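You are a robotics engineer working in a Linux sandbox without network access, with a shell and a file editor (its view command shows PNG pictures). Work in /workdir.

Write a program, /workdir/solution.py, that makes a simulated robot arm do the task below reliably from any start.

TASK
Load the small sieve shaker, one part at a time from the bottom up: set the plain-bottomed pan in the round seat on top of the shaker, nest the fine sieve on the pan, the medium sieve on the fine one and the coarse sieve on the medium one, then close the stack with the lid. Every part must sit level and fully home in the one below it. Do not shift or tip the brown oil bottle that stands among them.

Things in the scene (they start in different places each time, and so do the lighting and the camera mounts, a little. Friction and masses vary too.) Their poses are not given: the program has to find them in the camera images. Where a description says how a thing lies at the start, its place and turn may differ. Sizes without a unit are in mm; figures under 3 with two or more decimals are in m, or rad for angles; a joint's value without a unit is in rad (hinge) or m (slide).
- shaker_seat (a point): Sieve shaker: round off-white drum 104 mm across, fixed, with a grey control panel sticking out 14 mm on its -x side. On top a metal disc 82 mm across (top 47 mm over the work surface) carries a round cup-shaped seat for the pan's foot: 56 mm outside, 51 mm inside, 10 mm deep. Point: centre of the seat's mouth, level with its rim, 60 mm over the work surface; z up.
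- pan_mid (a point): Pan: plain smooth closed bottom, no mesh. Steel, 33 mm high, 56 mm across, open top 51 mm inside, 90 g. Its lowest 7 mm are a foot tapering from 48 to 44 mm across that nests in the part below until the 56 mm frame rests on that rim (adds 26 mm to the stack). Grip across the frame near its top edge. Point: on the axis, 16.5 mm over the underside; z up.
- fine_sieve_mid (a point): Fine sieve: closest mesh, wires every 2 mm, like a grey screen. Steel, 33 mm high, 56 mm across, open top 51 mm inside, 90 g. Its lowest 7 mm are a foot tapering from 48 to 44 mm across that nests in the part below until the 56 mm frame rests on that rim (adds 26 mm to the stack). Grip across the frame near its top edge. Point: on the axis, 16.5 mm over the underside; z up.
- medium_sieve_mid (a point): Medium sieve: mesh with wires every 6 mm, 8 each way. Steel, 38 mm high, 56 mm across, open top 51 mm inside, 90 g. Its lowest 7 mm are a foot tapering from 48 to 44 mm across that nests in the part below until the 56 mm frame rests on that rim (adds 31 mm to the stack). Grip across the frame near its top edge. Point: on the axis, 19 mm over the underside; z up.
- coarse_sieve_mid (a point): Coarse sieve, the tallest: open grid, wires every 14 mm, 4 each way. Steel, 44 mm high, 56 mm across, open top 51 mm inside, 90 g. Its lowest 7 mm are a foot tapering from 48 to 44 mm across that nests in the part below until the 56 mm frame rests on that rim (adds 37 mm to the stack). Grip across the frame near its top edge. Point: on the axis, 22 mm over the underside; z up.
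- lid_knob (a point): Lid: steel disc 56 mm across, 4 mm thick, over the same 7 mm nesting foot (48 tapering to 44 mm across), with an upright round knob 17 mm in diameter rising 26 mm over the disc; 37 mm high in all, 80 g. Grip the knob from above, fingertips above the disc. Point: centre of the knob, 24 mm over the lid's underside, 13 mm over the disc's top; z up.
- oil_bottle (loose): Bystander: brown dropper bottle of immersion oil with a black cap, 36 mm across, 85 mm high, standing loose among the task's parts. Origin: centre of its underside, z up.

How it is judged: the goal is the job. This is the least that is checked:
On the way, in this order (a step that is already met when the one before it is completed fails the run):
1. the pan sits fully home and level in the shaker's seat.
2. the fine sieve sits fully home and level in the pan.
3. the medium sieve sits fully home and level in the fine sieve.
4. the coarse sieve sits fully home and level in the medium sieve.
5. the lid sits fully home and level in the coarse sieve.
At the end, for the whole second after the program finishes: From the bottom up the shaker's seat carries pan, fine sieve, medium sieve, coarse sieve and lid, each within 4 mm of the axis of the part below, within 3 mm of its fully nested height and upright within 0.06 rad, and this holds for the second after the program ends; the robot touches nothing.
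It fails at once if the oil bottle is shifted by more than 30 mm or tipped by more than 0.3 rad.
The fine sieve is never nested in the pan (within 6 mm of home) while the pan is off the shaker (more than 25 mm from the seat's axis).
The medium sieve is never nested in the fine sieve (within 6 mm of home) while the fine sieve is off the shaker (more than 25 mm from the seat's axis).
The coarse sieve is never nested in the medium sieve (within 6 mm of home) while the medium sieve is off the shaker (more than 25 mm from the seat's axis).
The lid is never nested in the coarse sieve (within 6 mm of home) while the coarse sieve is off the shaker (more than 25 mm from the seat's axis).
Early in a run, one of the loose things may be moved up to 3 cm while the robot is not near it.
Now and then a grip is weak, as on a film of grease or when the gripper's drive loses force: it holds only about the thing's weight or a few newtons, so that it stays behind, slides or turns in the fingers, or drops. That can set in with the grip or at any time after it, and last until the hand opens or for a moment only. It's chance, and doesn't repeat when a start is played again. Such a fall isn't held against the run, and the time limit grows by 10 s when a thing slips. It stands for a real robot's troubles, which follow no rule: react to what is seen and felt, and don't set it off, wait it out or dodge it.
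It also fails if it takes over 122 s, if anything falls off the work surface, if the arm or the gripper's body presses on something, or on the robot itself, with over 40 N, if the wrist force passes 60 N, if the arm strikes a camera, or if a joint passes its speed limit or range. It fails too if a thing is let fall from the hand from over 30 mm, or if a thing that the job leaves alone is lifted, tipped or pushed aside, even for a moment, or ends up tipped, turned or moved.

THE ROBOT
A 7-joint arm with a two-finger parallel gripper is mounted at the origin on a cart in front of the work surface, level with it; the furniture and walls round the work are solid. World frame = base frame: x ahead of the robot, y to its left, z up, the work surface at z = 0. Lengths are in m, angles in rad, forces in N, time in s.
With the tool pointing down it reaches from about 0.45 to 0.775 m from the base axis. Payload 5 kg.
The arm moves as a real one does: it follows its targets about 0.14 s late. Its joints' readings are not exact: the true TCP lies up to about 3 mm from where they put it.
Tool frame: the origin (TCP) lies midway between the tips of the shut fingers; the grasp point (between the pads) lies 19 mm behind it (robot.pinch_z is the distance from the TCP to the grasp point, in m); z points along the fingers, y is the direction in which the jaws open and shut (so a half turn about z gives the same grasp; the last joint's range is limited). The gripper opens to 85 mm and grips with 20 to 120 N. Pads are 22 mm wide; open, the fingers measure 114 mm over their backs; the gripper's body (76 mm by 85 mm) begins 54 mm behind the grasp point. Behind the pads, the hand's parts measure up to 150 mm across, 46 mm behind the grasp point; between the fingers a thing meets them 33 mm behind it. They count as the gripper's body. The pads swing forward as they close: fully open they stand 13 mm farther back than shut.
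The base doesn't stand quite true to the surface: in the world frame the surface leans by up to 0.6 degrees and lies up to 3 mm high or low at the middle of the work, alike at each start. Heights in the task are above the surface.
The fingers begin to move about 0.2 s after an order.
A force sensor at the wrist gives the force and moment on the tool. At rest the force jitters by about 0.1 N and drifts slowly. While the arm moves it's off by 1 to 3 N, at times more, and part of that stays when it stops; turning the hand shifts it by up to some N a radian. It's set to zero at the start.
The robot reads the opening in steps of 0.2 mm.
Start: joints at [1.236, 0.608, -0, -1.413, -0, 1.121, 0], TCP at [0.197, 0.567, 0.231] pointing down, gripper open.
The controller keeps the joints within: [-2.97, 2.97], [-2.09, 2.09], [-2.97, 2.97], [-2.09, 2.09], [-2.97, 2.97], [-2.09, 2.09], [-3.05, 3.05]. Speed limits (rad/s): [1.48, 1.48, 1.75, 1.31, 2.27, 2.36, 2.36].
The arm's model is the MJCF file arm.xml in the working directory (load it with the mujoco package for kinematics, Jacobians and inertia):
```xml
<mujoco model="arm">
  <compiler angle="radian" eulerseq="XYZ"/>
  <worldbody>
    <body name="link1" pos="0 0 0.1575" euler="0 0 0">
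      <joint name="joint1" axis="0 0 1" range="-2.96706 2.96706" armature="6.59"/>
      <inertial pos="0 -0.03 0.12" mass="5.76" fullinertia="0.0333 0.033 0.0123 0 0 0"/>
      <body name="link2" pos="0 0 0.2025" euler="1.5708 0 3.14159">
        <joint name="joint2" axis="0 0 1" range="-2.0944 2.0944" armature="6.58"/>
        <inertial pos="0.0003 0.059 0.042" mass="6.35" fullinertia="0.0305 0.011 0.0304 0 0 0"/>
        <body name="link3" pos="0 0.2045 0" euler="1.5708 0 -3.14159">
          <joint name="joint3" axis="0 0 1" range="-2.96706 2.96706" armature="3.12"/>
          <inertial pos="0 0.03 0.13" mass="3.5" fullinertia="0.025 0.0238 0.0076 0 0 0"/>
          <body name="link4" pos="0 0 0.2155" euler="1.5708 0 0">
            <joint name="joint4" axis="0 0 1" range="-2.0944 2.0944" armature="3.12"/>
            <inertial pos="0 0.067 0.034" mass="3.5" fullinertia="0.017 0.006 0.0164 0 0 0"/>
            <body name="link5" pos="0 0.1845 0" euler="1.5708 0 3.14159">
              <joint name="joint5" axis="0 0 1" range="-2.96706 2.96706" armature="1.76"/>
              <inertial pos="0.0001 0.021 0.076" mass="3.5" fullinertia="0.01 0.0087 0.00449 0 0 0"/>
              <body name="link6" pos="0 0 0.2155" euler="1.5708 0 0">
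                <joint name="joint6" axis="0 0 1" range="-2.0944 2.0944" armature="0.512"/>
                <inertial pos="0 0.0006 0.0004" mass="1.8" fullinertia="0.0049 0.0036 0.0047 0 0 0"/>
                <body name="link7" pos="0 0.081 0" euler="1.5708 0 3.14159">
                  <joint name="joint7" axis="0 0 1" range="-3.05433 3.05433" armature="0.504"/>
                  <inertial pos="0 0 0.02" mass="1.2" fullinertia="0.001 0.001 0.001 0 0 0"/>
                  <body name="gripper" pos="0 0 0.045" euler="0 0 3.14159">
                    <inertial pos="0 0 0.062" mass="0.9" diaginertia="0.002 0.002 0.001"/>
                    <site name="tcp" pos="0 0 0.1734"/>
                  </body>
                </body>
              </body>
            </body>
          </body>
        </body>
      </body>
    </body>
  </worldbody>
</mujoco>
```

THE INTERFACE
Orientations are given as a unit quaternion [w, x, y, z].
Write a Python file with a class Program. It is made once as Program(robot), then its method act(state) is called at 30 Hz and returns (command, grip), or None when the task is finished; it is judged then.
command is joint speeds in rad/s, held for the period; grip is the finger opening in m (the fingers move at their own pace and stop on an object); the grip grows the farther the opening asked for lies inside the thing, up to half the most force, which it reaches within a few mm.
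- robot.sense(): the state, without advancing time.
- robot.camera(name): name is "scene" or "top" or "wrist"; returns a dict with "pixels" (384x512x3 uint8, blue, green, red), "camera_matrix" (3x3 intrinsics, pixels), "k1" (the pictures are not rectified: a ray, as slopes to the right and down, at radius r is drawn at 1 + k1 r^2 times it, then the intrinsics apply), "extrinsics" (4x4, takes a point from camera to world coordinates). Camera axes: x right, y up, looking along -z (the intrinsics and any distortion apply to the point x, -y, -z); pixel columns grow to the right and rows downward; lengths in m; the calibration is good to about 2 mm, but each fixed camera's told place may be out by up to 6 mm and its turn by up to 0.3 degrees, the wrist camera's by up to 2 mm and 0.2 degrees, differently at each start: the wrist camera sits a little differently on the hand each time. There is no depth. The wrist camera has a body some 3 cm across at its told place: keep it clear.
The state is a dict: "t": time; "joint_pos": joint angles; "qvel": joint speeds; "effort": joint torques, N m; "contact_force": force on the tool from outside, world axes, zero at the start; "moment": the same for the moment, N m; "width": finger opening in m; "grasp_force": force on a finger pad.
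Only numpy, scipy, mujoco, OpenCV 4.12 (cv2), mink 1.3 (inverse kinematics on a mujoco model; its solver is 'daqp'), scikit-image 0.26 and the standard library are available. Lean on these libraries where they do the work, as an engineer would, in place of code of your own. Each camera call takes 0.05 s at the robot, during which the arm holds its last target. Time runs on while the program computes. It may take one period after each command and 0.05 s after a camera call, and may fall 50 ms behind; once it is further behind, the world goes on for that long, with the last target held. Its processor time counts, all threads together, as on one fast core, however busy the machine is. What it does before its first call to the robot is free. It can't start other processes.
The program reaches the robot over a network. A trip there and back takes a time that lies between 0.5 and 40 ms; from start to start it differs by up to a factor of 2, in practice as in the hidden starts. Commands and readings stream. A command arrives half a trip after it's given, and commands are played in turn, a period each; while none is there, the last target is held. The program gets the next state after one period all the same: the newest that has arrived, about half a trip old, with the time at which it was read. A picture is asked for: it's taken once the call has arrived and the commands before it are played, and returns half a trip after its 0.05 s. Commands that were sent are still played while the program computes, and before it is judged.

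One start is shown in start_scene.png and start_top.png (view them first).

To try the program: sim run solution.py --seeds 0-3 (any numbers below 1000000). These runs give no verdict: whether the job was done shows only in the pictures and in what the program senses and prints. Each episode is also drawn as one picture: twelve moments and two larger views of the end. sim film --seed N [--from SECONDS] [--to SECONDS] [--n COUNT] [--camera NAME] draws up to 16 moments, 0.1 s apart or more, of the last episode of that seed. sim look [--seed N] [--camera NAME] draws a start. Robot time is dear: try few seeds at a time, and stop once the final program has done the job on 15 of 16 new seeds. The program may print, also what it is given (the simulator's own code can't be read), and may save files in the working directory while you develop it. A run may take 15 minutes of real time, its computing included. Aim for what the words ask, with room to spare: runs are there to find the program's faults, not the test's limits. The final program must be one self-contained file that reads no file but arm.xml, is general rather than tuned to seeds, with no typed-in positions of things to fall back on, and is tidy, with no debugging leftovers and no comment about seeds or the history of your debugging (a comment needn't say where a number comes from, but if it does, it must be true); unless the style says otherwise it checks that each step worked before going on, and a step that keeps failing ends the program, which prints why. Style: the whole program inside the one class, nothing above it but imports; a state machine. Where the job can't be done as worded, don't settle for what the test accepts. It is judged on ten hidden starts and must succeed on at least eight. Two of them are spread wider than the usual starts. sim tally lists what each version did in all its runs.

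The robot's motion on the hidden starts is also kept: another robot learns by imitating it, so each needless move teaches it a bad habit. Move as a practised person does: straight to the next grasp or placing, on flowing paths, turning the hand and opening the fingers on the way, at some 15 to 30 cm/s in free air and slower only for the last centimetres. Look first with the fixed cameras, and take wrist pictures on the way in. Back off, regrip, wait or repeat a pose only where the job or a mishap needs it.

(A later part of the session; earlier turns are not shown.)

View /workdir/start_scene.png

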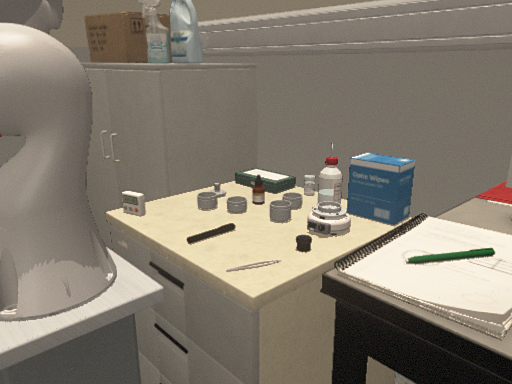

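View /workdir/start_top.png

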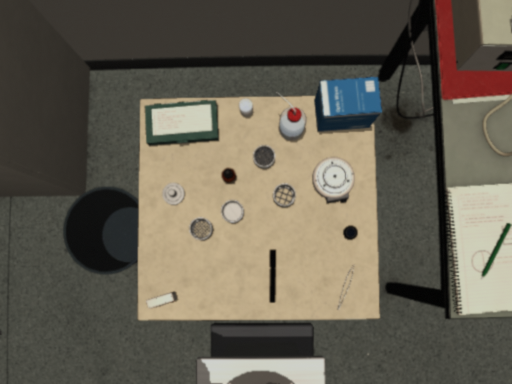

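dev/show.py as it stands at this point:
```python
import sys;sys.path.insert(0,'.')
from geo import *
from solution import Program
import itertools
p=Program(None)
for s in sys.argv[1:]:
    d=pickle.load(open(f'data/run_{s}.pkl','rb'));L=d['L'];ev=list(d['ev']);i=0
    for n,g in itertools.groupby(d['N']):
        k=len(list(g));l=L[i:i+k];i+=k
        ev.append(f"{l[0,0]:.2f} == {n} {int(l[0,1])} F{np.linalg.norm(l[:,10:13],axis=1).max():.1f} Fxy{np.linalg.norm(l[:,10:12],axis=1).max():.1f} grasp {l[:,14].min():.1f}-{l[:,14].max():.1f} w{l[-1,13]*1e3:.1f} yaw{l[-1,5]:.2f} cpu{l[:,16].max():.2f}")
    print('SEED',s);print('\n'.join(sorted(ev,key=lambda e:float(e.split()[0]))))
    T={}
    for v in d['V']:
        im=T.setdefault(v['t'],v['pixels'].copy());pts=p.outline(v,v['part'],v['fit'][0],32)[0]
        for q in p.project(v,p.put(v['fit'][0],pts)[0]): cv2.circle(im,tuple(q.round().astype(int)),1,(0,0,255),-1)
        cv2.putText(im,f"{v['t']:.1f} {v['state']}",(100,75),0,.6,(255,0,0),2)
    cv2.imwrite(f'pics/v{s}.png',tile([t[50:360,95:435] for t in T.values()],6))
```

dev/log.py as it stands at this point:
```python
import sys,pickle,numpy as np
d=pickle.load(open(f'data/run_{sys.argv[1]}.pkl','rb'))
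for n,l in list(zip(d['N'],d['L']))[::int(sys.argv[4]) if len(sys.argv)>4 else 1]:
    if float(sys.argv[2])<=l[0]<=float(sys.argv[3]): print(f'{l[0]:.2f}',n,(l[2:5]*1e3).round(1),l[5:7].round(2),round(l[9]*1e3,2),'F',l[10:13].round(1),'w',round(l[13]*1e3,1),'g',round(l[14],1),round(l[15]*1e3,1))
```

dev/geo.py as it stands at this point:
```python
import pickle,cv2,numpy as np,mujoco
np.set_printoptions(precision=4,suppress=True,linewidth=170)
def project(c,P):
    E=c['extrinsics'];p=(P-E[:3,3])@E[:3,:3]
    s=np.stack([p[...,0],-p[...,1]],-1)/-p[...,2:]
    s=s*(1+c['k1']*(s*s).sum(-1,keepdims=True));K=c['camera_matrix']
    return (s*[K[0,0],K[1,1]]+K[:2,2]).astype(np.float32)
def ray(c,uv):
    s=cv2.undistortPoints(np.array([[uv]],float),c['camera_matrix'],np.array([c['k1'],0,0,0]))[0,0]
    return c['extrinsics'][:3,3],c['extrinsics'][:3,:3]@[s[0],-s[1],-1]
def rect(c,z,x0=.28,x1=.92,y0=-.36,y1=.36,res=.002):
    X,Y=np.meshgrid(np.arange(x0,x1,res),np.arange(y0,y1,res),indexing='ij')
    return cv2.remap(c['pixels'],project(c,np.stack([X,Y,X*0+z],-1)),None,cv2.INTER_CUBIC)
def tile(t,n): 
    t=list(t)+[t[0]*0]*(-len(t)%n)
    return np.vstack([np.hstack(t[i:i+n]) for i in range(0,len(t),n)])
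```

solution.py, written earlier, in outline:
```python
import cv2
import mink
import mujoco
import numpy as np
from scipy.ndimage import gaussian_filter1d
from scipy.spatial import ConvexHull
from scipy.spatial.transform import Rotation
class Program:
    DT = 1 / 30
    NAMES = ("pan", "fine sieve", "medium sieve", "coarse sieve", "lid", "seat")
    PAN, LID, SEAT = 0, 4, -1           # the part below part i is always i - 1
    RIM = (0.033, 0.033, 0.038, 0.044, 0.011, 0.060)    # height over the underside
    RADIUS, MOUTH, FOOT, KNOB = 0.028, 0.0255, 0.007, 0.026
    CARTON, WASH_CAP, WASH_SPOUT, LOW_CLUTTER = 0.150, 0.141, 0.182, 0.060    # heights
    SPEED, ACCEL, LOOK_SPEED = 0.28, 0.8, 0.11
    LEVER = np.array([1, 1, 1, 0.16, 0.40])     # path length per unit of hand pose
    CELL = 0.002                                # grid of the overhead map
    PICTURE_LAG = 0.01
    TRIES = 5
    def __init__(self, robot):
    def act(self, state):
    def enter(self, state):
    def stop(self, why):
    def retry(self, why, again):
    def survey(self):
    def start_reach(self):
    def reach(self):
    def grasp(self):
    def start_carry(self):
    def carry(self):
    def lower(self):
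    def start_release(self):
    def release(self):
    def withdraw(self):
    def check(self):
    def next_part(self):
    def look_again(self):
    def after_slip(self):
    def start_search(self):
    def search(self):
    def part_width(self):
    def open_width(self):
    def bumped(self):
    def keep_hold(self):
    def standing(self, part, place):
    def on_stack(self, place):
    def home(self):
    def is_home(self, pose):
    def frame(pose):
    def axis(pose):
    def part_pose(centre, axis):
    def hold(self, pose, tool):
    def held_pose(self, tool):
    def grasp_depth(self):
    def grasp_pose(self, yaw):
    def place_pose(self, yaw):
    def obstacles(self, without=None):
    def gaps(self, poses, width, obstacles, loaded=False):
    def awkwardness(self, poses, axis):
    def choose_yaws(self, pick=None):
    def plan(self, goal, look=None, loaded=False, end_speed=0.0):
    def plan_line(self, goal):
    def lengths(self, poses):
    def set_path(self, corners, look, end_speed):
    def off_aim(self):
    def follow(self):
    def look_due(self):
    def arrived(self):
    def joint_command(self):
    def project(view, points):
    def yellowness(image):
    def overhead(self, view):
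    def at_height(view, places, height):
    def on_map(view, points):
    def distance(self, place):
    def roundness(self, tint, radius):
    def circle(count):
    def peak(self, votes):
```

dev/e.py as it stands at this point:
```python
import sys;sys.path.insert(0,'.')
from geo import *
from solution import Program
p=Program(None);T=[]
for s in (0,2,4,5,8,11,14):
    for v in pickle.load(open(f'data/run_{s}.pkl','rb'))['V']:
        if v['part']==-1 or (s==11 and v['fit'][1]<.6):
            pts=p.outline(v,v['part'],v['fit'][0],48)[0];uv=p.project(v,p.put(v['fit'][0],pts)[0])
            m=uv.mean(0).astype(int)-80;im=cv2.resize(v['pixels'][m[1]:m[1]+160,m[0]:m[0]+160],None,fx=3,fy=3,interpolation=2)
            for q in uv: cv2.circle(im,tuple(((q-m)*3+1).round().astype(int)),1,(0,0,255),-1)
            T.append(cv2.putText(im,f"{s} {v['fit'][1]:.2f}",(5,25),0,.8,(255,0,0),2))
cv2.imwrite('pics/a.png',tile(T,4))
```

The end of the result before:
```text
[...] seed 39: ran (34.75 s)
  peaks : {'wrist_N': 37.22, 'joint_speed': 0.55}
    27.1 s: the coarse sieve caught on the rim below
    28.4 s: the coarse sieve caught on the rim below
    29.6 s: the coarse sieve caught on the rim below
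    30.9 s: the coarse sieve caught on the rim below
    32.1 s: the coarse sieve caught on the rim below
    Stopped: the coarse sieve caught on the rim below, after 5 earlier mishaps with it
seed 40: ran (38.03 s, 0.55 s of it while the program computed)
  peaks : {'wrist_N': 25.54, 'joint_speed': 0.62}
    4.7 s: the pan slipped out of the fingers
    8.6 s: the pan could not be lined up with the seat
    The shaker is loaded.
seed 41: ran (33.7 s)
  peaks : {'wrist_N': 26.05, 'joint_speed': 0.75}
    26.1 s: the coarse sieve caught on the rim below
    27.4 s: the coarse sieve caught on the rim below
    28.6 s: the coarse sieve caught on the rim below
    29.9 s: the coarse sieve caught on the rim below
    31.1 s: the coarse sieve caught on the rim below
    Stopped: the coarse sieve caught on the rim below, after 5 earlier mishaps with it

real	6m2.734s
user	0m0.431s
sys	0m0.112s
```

```bash
cd /workdir; w(){ python dev/show.py $1 | awk -v a=$2 -v b=$3 '/SEED/||($1>=a&&$1<=b)' | grep -v -E "== (grasp|check|reach)"; }; w 32 2 16; w 36 22 37; w 38 2 9.5; w 39 17 28.5; w 41 17 27.5; w 40 2 11; python dev/log.py 32 7.9 8.5; python dev/log.py 39 26.8 27.2; python dev/show.py 35 37 | awk '/SEED|release \[/ || (/==/ && substr($5,2)+0>22)'
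cat > dev/e.py <<'E'
import sys;sys.path.insert(0,'.')
from geo import *
from solution import Program
p=Program(None);T=[]
for a in sys.argv[1:]:
    s,t0,t1=a.split(':')
    for v in pickle.load(open(f'data/run_{s}.pkl','rb'))['V']:
        if float(t0)<=v['t']<=float(t1):
            pts=p.outline(v,v['part'],v['fit'][0],48)[0];uv=p.project(v,p.put(v['fit'][0],pts)[0])
            m=uv.mean(0).astype(int)-90;im=cv2.resize(v['pixels'][m[1]:m[1]+180,m[0]:m[0]+180],None,fx=2.5,fy=2.5,interpolation=2)
            for q in uv: cv2.circle(im,tuple(((q-m)*2.5+.75).round().astype(int)),1,(0,0,255),-1)
            T.append(cv2.putText(im,f"{s} {v['t']:.1f} {v['state']} {v['part']} {v['fit'][1]:.2f}",(5,25),0,.8,(255,0,0),2))
cv2.imwrite('pics/a.png',tile(T,4))
E
python dev/e.py 32:6:10.5 36:25:28.1 38:7:9 39:25:27 41:24:26 40:8:9
```

View /workdir/pics/a.png

```text
SEED 32
3.38 reach fit 0 [-11.4, -40.3, -6.0, -5.7, 7.1] 0.55
4.26 reach fit 0 [1.0, 1.0, 2.3, -0.6, 2.4] 0.8
5.42 == carry 0 F4.0 Fxy3.7 grasp 29.0-31.5 w54.6 yaw0.37 cpu0.05
7.39 carry fit 0 [0.9, -0.2, 0.9, 4.2, 3.1] 0.76
7.39 carry fit -1 [-1.2, -11.4, -2.9, -2.7, 5.8] 0.61
8.08 == lower 0 F6.1 Fxy2.0 grasp 31.5-32.2 w54.6 yaw0.37 cpu0.00
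8.48 == carry 0 F30.3 Fxy6.0 grasp 31.5-34.1 w54.6 yaw0.49 cpu0.04
9.15 carry fit 0 [0.0, -0.0, 0.1, 2.7, -1.0] 0.76
9.15 carry fit -1 [0.6, -0.2, -1.8, -4.2, 5.2] 0.65
9.70 == lower 0 F2.7 Fxy1.5 grasp 31.5-31.9 w54.6 yaw0.49 cpu0.00
10.13 release [-0.0, -0.0, 4.7, 3.6, 13.7]
10.17 == release 0 F16.8 Fxy3.2 grasp 0.0-32.9 w60.3 yaw0.49 cpu0.02
10.45 check fit 0 [-1.3, -2.0, -0.7, -67.0, 43.6] 0.42
11.17 reach fit 0 [1.7, 2.7, 5.9, 11.0, 0.5] 0.66
11.17 reach fit 0 [1.0, 2.0, 4.8, 0.1, 21.3] 0.76
11.17 reach fit 0 [1.0, 2.0, -2.4, 2.1, 22.2] 0.77
11.17 reach fit 0 [-0.2, 0.2, 0.0, -105.5, -8.1] 0.49
11.17 reach fit 0 [1.0, 1.9, 1.7, -89.9, -142.8] 0.71
11.17 reach fit 0 [1.0, 2.0, 1.7, 100.7, -148.0] 0.75
11.17 reach fit 0 [0.9, 2.1, 1.7, 193.3, 17.1] 0.73
11.17 reach fit 0 [0.1, 1.9, 0.8, 82.5, 154.2] 0.54
11.17 reach fit 0 [-1.6, 0.6, -0.3, -40.0, 83.9] 0.54
11.17 reach fit 0 [0.8, -4.7, -4.5, -122.7, 18.6] 0.39
11.17 reach fit 0 [3.9, -5.0, -5.9, -10.8, -73.1] 0.35
11.17 reach fit 0 [6.2, 4.1, 1.5, -74.1, 3.5] 0.34
11.17 reach fit 0 [2.1, 2.5, -2.6, -127.2, 33.7] 0.41
11.17 reach fit 0 [4.7, 5.0, -0.2, 51.4, -5.7] 0.39
11.17 reach fit 0 [2.6, 8.3, 0.2, -8.3, -20.4] 0.32
11.17 reach fit 0 [12.3, 6.5, 2.9, 22.7, 6.6] 0.29
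11.17 reach fit 0 [-5.3, 3.8, -4.6, 37.3, 146.9] 0.38
11.17 reach fit 0 [-2.9, 0.5, -5.2, -103.9, 300.3] 0.44
11.17 reach fit 0 [-2.2, -1.1, -5.0, -232.1, 170.7] 0.44
11.17 reach fit 0 [-0.6, 0.9, 3.7, -11.1, -0.9] 0.42
12.86 == carry 0 F2.3 Fxy1.4 grasp 28.4-30.9 w54.6 yaw0.49 cpu0.04
13.43 carry fit 0 [0.7, -0.2, 0.3, -4.8, -5.8] 0.76
13.43 carry fit -1 [-0.0, 0.1, -0.6, -4.5, 7.5] 0.79
13.97 == lower 0 F9.4 Fxy2.4 grasp 30.9-31.7 w54.6 yaw0.49 cpu0.00
14.54 release [0.0, -0.0, 3.5, -2.7, 16.4]
14.57 == release 0 F13.8 Fxy2.8 grasp 0.0-32.0 w60.3 yaw0.49 cpu0.02
14.86 check fit 0 [0.0, -0.0, 3.5, -1.3, 17.0] 0.82
SEED 36
22.04 check fit 2 [0.0, 0.1, 0.1, 11.5, 11.3] 0.91
24.12 reach fit 3 [3.0, 2.8, -4.5, 2.6, 12.5] 0.91
25.28 == carry 3 F5.4 Fxy4.0 grasp 19.3-32.2 w55.0 yaw0.09 cpu0.03
26.75 carry fit 3 [0.5, -1.3, -0.7, -0.8, 0.3] 0.88
26.75 carry fit 2 [6.1, -0.1, 0.0, -1.6, -1.5] 0.49
27.27 == lower 3 F16.1 Fxy2.6 grasp 19.1-55.5 w54.1 yaw0.09 cpu0.00
27.67 release [-0.1, -0.1, 4.6, 1.7, 12.7]
27.70 == release 3 F22.3 Fxy3.4 grasp 0.0-56.4 w59.9 yaw0.09 cpu0.01
27.98 check fit 3 [-5.3, -0.2, 2.1, -11.2, 5.8] 0.21
28.73 reach fit 3 [-11.3, -2.9, -2.5, -0.7, -2.9] 0.25
28.73 reach fit 3 [29.8, 4.8, -0.1, 4.3, 14.8] 0.3
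28.73 reach fit 3 [27.7, 4.4, 3.0, 20.4, -63.7] 0.27
28.73 reach fit 3 [-7.0, -2.5, -0.3, -96.8, -162.3] 0.33
28.73 reach fit 3 [31.3, 3.1, 3.3, -7.1, -27.0] 0.28
28.73 reach fit 3 [-15.9, -5.1, -1.6, -54.5, 16.3] 0.27
28.73 reach fit 3 [26.9, 4.3, 1.1, 70.8, -5.9] 0.28
28.73 reach fit 3 [-8.2, -2.3, -1.6, 175.4, -60.8] 0.45
28.73 reach fit 3 [-7.9, -2.2, -0.8, -16.5, -65.4] 0.51
28.73 reach fit 3 [-11.8, 0.2, 2.8, -24.6, -24.0] 0.21
28.73 reach fit 3 [27.4, 3.5, -2.5, -103.8, -28.9] 0.25
28.73 reach fit 3 [28.7, 2.5, -4.0, 48.1, 21.8] 0.24
28.73 reach fit 3 [-11.7, -0.5, -3.7, 2.7, 3.0] 0.26
28.73 reach fit 3 [27.8, 6.5, -2.3, 3.1, 28.9] 0.26
28.73 reach fit 3 [26.9, 4.6, -3.6, 135.7, 13.4] 0.28
28.73 reach fit 3 [-7.2, 7.9, -4.8, 62.8, 26.1] 0.24
28.73 reach fit 3 [-7.7, 3.2, 2.3, 64.7, 21.2] 0.29
28.73 reach fit 3 [-12.4, -3.3, -7.9, -30.3, 75.7] 0.87
28.73 reach fit 3 [-6.1, -3.5, -0.9, -131.0, -47.4] 0.29
28.73 reach fit 3 [29.4, 3.8, 3.8, -16.2, -0.9] 0.47
30.48 reach fit 3 [1.1, 0.9, -0.5, 2.3, 1.3] 0.95
30.48 reach fit 3 [3.4, 1.7, 1.3, 86.3, -267.7] 0.67
30.48 reach fit 3 [-0.6, 0.3, -3.9, 37.4, -118.4] 0.41
30.48 reach fit 3 [-0.7, 0.4, 0.5, -57.6, -46.5] 0.37
30.48 reach fit 3 [4.2, 1.2, -3.1, 9.4, -17.7] 0.35
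30.48 reach fit 3 [5.8, 2.5, -2.7, -45.5, 233.2] 0.57
30.48 reach fit 3 [10.0, 4.8, 5.3, -4.4, -12.3] 0.32
30.48 reach fit 3 [3.8, 2.1, -1.4, 136.2, -71.8] 0.52
30.48 reach fit 3 [3.5, 1.7, 0.2, -4.3, -126.5] 0.69
30.48 reach fit 3 [7.6, -3.1, -2.1, -32.5, -53.3] 0.29
30.48 reach fit 3 [9.8, -1.5, -2.9, 14.8, -50.3] 0.3
30.48 reach fit 3 [17.6, 3.3, -1.6, -129.5, 38.5] 0.33
30.48 reach fit 3 [6.1, 2.5, -5.9, 2.9, -33.7] 0.46
30.48 reach fit 3 [14.8, 8.1, 0.5, 76.1, 30.2] 0.31
30.48 reach fit 3 [8.2, 8.1, 4.5, -20.7, -59.7] 0.25
30.48 reach fit 3 [4.1, 8.3, -2.2, 26.1, -11.1] 0.29
30.48 reach fit 3 [2.4, 4.2, -1.1, 85.1, 41.2] 0.43
30.48 reach fit 3 [1.1, 0.9, -8.4, -27.3, 77.2] 0.95
30.48 reach fit 3 [3.8, -1.0, -2.8, -79.7, -2.4] 0.39
30.48 reach fit 3 [2.2, 4.2, -0.8, 45.3, -4.6] 0.43
32.06 == carry 3 F3.2 Fxy3.2 grasp 31.6-34.3 w54.6 yaw0.09 cpu0.09
33.26 carry fit 3 [5.9, -4.3, -0.2, 16.7, 49.0] 0.47
33.26 carry fit 3 [-1.4, -3.5, 0.6, -59.6, 24.0] 0.34
33.26 carry fit 3 [1.8, -4.3, -8.3, 45.8, 19.9] 0.42
33.26 carry fit 3 [-6.0, -5.1, -0.2, 22.1, 17.4] 0.26
33.26 carry fit 3 [-1.9, -3.6, -14.7, -69.2, -17.5] 0.46
33.26 carry fit 2 [0.6, -4.7, -0.0, -3.2, 4.7] 0.38
33.87 == lower 3 F8.2 Fxy1.6 grasp 34.3-35.2 w54.6 yaw0.09 cpu0.00
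34.17 == carry 3 F24.5 Fxy5.5 grasp 34.3-36.9 w54.6 yaw0.09 cpu0.04
34.63 carry fit 3 [-0.5, -0.5, 0.0, -82.5, 52.2] 0.87
34.63 carry fit 2 [-7.8, -6.6, -0.0, -1.1, 7.5] 0.7
35.35 == lower 3 F5.1 Fxy2.3 grasp 34.3-34.8 w54.6 yaw0.09 cpu0.00
36.32 release [0.1, -0.0, -0.5, 14.7, 1.6]
36.35 == release 3 F10.4 Fxy2.2 grasp 0.0-35.3 w60.6 yaw0.09 cpu0.02
36.63 check fit 3 [0.2, 0.3, -0.6, 12.8, 16.9] 0.91
SEED 38
4.22 reach fit 0 [17.4, -10.9, -2.0, 10.7, 1.9] 0.83
5.03 reach fit 0 [0.3, 0.5, -0.3, -1.0, -0.1] 0.64
6.17 == carry 0 F4.7 Fxy3.6 grasp 27.9-30.3 w54.6 yaw-1.61 cpu0.05
8.63 carry fit 0 [-1.1, -0.1, -0.6, 11.2, 2.3] 0.79
8.63 carry fit -1 [1.5, -13.1, 2.0, 0.1, 0.1] 0.27
9.32 carry fit 0 [0.0, 0.0, 0.0, -0.6, -0.8] 0.76
9.32 carry fit -1 [0.8, -12.5, 0.8, -0.1, 0.2] 0.27
SEED 39
17.38 reach fit 2 [-3.0, 1.3, -2.1, -4.9, 7.6] 0.91
18.53 == carry 2 F5.1 Fxy5.0 grasp 28.8-31.9 w54.6 yaw0.89 cpu0.03
20.23 carry fit 2 [1.4, -0.6, -0.8, -3.4, -0.4] 0.78
20.23 carry fit 1 [0.4, -0.5, 0.0, -9.2, 9.2] 0.8
20.69 == lower 2 F2.9 Fxy1.2 grasp 29.9-31.6 w54.6 yaw0.89 cpu0.00
21.56 release [0.1, 0.0, 0.2, -7.7, 7.4]
21.59 == release 2 F3.8 Fxy0.4 grasp 0.0-30.1 w61.6 yaw0.89 cpu0.02
21.89 check fit 2 [-0.0, -0.5, 0.1, -7.4, 14.7] 0.95
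23.66 reach fit 3 [-5.1, 2.3, -1.9, 7.6, 10.8] 0.86
24.84 == carry 3 F4.0 Fxy2.7 grasp 29.4-32.6 w54.6 yaw-0.51 cpu0.03
26.27 carry fit 3 [-0.1, -1.8, -0.2, 2.4, 9.2] 0.86
26.27 carry fit 2 [5.4, -3.5, -0.0, -2.1, -2.8] 0.47
26.80 == lower 3 F6.3 Fxy1.2 grasp 32.6-33.2 w54.6 yaw-0.51 cpu0.00
27.13 == carry 3 F24.1 Fxy2.4 grasp 32.6-35.0 w54.6 yaw-0.52 cpu0.03
27.63 carry fit 3 [-0.1, 0.0, 0.0, -0.9, -4.3] 0.9
27.63 carry fit 2 [-0.6, 0.1, -0.0, -2.1, -1.7] 0.49
28.07 == lower 3 F3.3 Fxy1.0 grasp 32.6-33.0 w54.6 yaw-0.52 cpu0.00
28.40 == carry 3 F24.6 Fxy2.1 grasp 32.6-35.0 w54.6 yaw-0.52 cpu0.03
SEED 41
17.52 == carry 2 F4.6 Fxy3.1 grasp 19.0-29.7 w54.8 yaw0.16 cpu0.03
19.49 carry fit 2 [1.0, -0.4, -0.3, 2.4, 1.1] 0.85
19.49 carry fit 1 [-0.5, -0.7, 0.0, -4.0, 6.4] 0.68
19.91 == lower 2 F2.3 Fxy1.2 grasp 18.9-19.0 w54.8 yaw0.16 cpu0.00
20.74 release [0.1, 0.0, 0.3, 2.6, 12.1]
20.77 == release 2 F2.4 Fxy0.2 grasp 0.0-19.0 w61.8 yaw0.16 cpu0.02
21.06 check fit 2 [-0.1, -0.3, 0.1, 2.8, 20.2] 0.86
22.77 reach fit 3 [1.4, -1.1, 0.0, 11.7, 9.2] 0.85
23.93 == carry 3 F5.2 Fxy4.8 grasp 28.4-29.5 w54.6 yaw-1.10 cpu0.03
25.36 carry fit 3 [-0.3, -0.8, -0.4, -0.6, 5.2] 0.75
25.36 carry fit 2 [3.7, -6.1, -0.0, -0.6, 0.3] 0.46
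25.88 == lower 3 F4.9 Fxy1.2 grasp 29.5-30.0 w54.6 yaw-1.10 cpu0.00
26.18 == carry 3 F17.3 Fxy1.3 grasp 29.6-31.2 w54.6 yaw-1.12 cpu0.03
26.68 carry fit 3 [-0.2, 0.2, -0.2, -7.6, -10.3] 0.85
26.68 carry fit 2 [-0.8, -0.2, -0.0, 2.5, 3.7] 0.36
27.08 == lower 3 F8.4 Fxy1.4 grasp 29.6-30.4 w54.6 yaw-1.12 cpu0.00
27.42 == carry 3 F18.5 Fxy2.0 grasp 29.6-31.5 w54.6 yaw-1.12 cpu0.03
SEED 40
2.97 reach fit 0 [6.0, 9.4, -4.2, -0.9, 10.0] 0.71
4.18 == carry 0 F3.6 Fxy3.5 grasp 0.0-32.7 w53.9 yaw0.15 cpu0.00
5.55 reach fit 0 [2.2, -6.0, -0.4, -2.1, 9.5] 0.75
5.55 reach fit 0 [2.3, -6.0, -0.4, -3.2, 22.1] 0.79
5.55 reach fit 0 [2.4, -6.0, -7.4, -1.4, 22.5] 0.82
5.55 reach fit 0 [2.4, -6.1, -3.3, -191.7, 26.6] 0.75
5.55 reach fit 0 [2.4, -6.1, -3.3, -91.9, -142.8] 0.74
5.55 reach fit 0 [2.3, -6.0, -3.7, 77.1, -147.9] 0.79
5.55 reach fit 0 [2.3, -6.0, -3.6, 184.2, 20.6] 0.74
5.55 reach fit 0 [2.3, -6.0, -3.5, 88.8, 190.7] 0.75
5.55 reach fit 0 [2.4, -6.0, -3.2, -99.4, 182.0] 0.6
5.55 reach fit 0 [0.8, -13.8, -11.6, -6.1, -20.9] 0.37
5.55 reach fit 0 [6.2, -9.4, -5.9, -39.0, -24.9] 0.31
5.55 reach fit 0 [4.0, -7.0, -10.8, -90.0, -62.4] 0.49
5.55 reach fit 0 [4.2, -5.3, -8.4, -66.2, 110.8] 0.68
5.55 reach fit 0 [2.2, -5.2, -6.3, 163.9, -71.1] 0.47
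5.55 reach fit 0 [6.7, -4.0, -2.4, 103.6, 70.6] 0.29
5.55 reach fit 0 [-0.3, -3.6, -10.1, 137.3, 162.2] 0.32
5.55 reach fit 0 [-4.2, -4.6, -10.4, 59.6, 138.0] 0.33
5.55 reach fit 0 [-3.5, -7.4, -7.3, 6.0, 141.8] 0.38
5.55 reach fit 0 [-2.9, -8.9, -4.8, -51.0, -66.4] 0.29
5.55 reach fit 0 [0.4, -6.4, -2.0, -14.5, -2.2] 0.39
7.29 == carry 0 F4.5 Fxy3.6 grasp 29.7-33.0 w54.6 yaw0.21 cpu0.04
8.62 carry fit 0 [0.4, 0.8, 0.9, 4.7, -0.9] 0.78
8.62 carry fit -1 [14.6, 10.2, 0.9, 0.2, -1.5] 0.26
9.36 carry fit 0 [-0.0, -0.0, -0.1, -1.2, 0.3] 0.79
9.36 carry fit -1 [9.0, 8.6, 0.5, 0.8, -1.5] 0.56
10.02 == lower 0 F10.7 Fxy1.7 grasp 33.0-34.1 w54.6 yaw0.21 cpu0.00
7.92 carry [607.9 225.2  74.3] [0.37 0.  ] 95.37 F [ 0.4  0.7 -0.4] w 54.6 g 31.5 54.0
7.95 carry [607.9 225.1  72.1] [0.37 0.  ] 91.62 F [ 1.4  0.2 -0.6] w 54.6 g 31.5 54.0
7.98 carry [607.9 225.   70.4] [0.37 0.  ] 87.81 F [ 0.9  1.  -2.3] w 54.6 g 31.5 54.0
8.02 carry [607.9 224.9  69.1] [0.37 0.  ] 84.16 F [-0.2  1.1 -0.9] w 54.6 g 31.5 54.0
8.05 carry [607.8 224.9  68.1] [0.37 0.  ] 80.8 F [-0.4  1.2 -0.8] w 54.6 g 31.5 54.0
8.08 lower [607.8 224.9  67.1] [0.37 0.  ] 77.8 F [-1.1  1.2 -1.2] w 54.6 g 31.5 54.0
8.12 lower [607.8 224.9  66.2] [0.37 0.  ] 75.22 F [-0.6  1.3 -1.4] w 54.6 g 31.5 54.0
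8.15 lower [607.8 224.9  65.5] [0.37 0.  ] 73.07 F [-1.2  0.7 -1.5] w 54.6 g 31.5 54.0
8.18 lower [607.8 224.9  64.8] [0.37 0.  ] 71.3 F [-0.5  0.2 -1.3] w 54.6 g 31.5 54.0
8.22 lower [607.8 224.9  64.2] [0.37 0.  ] 69.82 F [-0.6  1.  -0.6] w 54.6 g 31.5 54.0
8.25 lower [607.8 224.9  63.6] [0.37 0.  ] 68.56 F [-0.9  0.5 -1.2] w 54.6 g 31.5 54.0
8.28 lower [607.8 224.9  63.1] [0.37 0.  ] 67.47 F [-0.5  0.1 -1.5] w 54.6 g 31.5 54.0
8.32 lower [607.8 224.9  62.7] [0.37 0.  ] 66.52 F [-0.7  0.5 -0.5] w 54.6 g 31.5 54.0
8.35 lower [607.8 224.9  62.4] [0.37 0.  ] 65.69 F [-1.2  0.2 -0.5] w 54.6 g 31.5 54.0
8.38 lower [607.8 224.9  62. ] [0.37 0.  ] 64.97 F [-0.7  0.3 -0.5] w 54.6 g 31.5 54.0
8.42 lower [607.8 224.9  61.7] [0.37 0.  ] 64.33 F [ 0.1  0.7 -0.5] w 54.6 g 31.5 54.0
8.45 lower [607.8 224.9  64. ] [0.37 0.  ] 63.8 F [0.8 1.8 5.7] w 54.6 g 32.2 54.0
8.48 carry [607.8 224.9  64.9] [0.37 0.  ] 63.58 F [-4.2 -0.6 22.7] w 54.6 g 33.4 54.0
26.80 lower [409.7 134.5 166.7] [-0.51  0.  ] 174.7 F [ 0.8  0.  -1. ] w 54.6 g 32.6 54.0
26.83 lower [409.7 134.5 165.7] [-0.51  0.  ] 172.82 F [ 0.6 -0.9 -0.9] w 54.6 g 32.6 54.0
26.87 lower [409.7 134.5 164.8] [-0.51  0.  ] 171.17 F [ 0.1 -1.2 -1.4] w 54.6 g 32.6 54.0
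26.90 lower [409.7 134.5 164. ] [-0.51  0.  ] 169.9 F [-0.1 -0.3 -0.8] w 54.6 g 32.6 54.0
26.93 lower [409.7 134.5 163.3] [-0.51  0.  ] 168.85 F [ 0.4 -0.4 -0.8] w 54.6 g 32.6 54.0
26.97 lower [409.7 134.5 162.6] [-0.51  0.  ] 167.87 F [ 0.5 -0.8 -0.2] w 54.6 g 32.6 54.0
27.00 lower [409.7 134.5 162. ] [-0.51  0.  ] 166.92 F [ 0.3 -0.  -1.3] w 54.6 g 32.6 54.0
27.03 lower [409.7 134.5 161.5] [-0.51  0.  ] 165.99 F [ 0.5 -0.1 -0.9] w 54.6 g 32.6 54.0
27.07 lower [409.7 134.5 161.1] [-0.51  0.  ] 165.12 F [ 0.7  0.1 -0.4] w 54.6 g 32.6 54.0
27.10 lower [409.7 134.5 164.5] [-0.51  0.  ] 164.32 F [-0.5 -0.2  6.2] w 54.6 g 33.2 54.0
27.13 carry [409.7 134.5 165.4] [-0.51  0.  ] 163.71 F [-0.9 -0.6 15.9] w 54.6 g 34.0 54.0
27.17 carry [409.7 134.5 167.2] [-0.51  0.  ] 163.22 F [-1.7 -1.2 22.9] w 54.6 g 34.7 54.0
27.20 carry [409.7 134.5 169.9] [-0.51  0.  ] 162.89 F [-1.1 -1.3 24. ] w 54.6 g 35.0 54.0
SEED 35
8.14 release [-0.0, 0.1, 1.4, -4.2, 8.7]
8.18 == release 0 F25.4 Fxy5.4 grasp 0.0-34.5 w60.3 yaw1.20 cpu0.02
14.19 release [-0.0, -0.2, -0.3, 11.6, 18.3]
14.22 == release 1 F23.0 Fxy6.3 grasp 0.0-34.3 w60.3 yaw-0.49 cpu0.02
19.98 release [-0.1, 0.0, -0.5, 4.0, 18.9]
25.95 release [0.1, -0.1, 0.2, -3.0, 12.1]
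32.07 release [0.2, -0.0, -0.3, -5.7, 8.0]
SEED 37
6.34 release [-0.0, 0.0, 3.6, -7.7, 6.2]
6.38 == release 0 F28.6 Fxy5.6 grasp 0.0-35.9 w61.6 yaw1.24 cpu0.02
12.42 release [-0.1, -0.1, -0.2, 2.4, 0.5]
12.45 == release 1 F24.6 Fxy5.0 grasp 0.0-35.0 w61.6 yaw2.35 cpu0.02
19.52 release [0.0, 0.0, -0.5, 8.6, 0.5]
26.17 release [0.1, 0.1, -0.5, 2.6, 5.3]
32.77 release [0.0, -0.1, -0.5, -4.5, 9.9]
```

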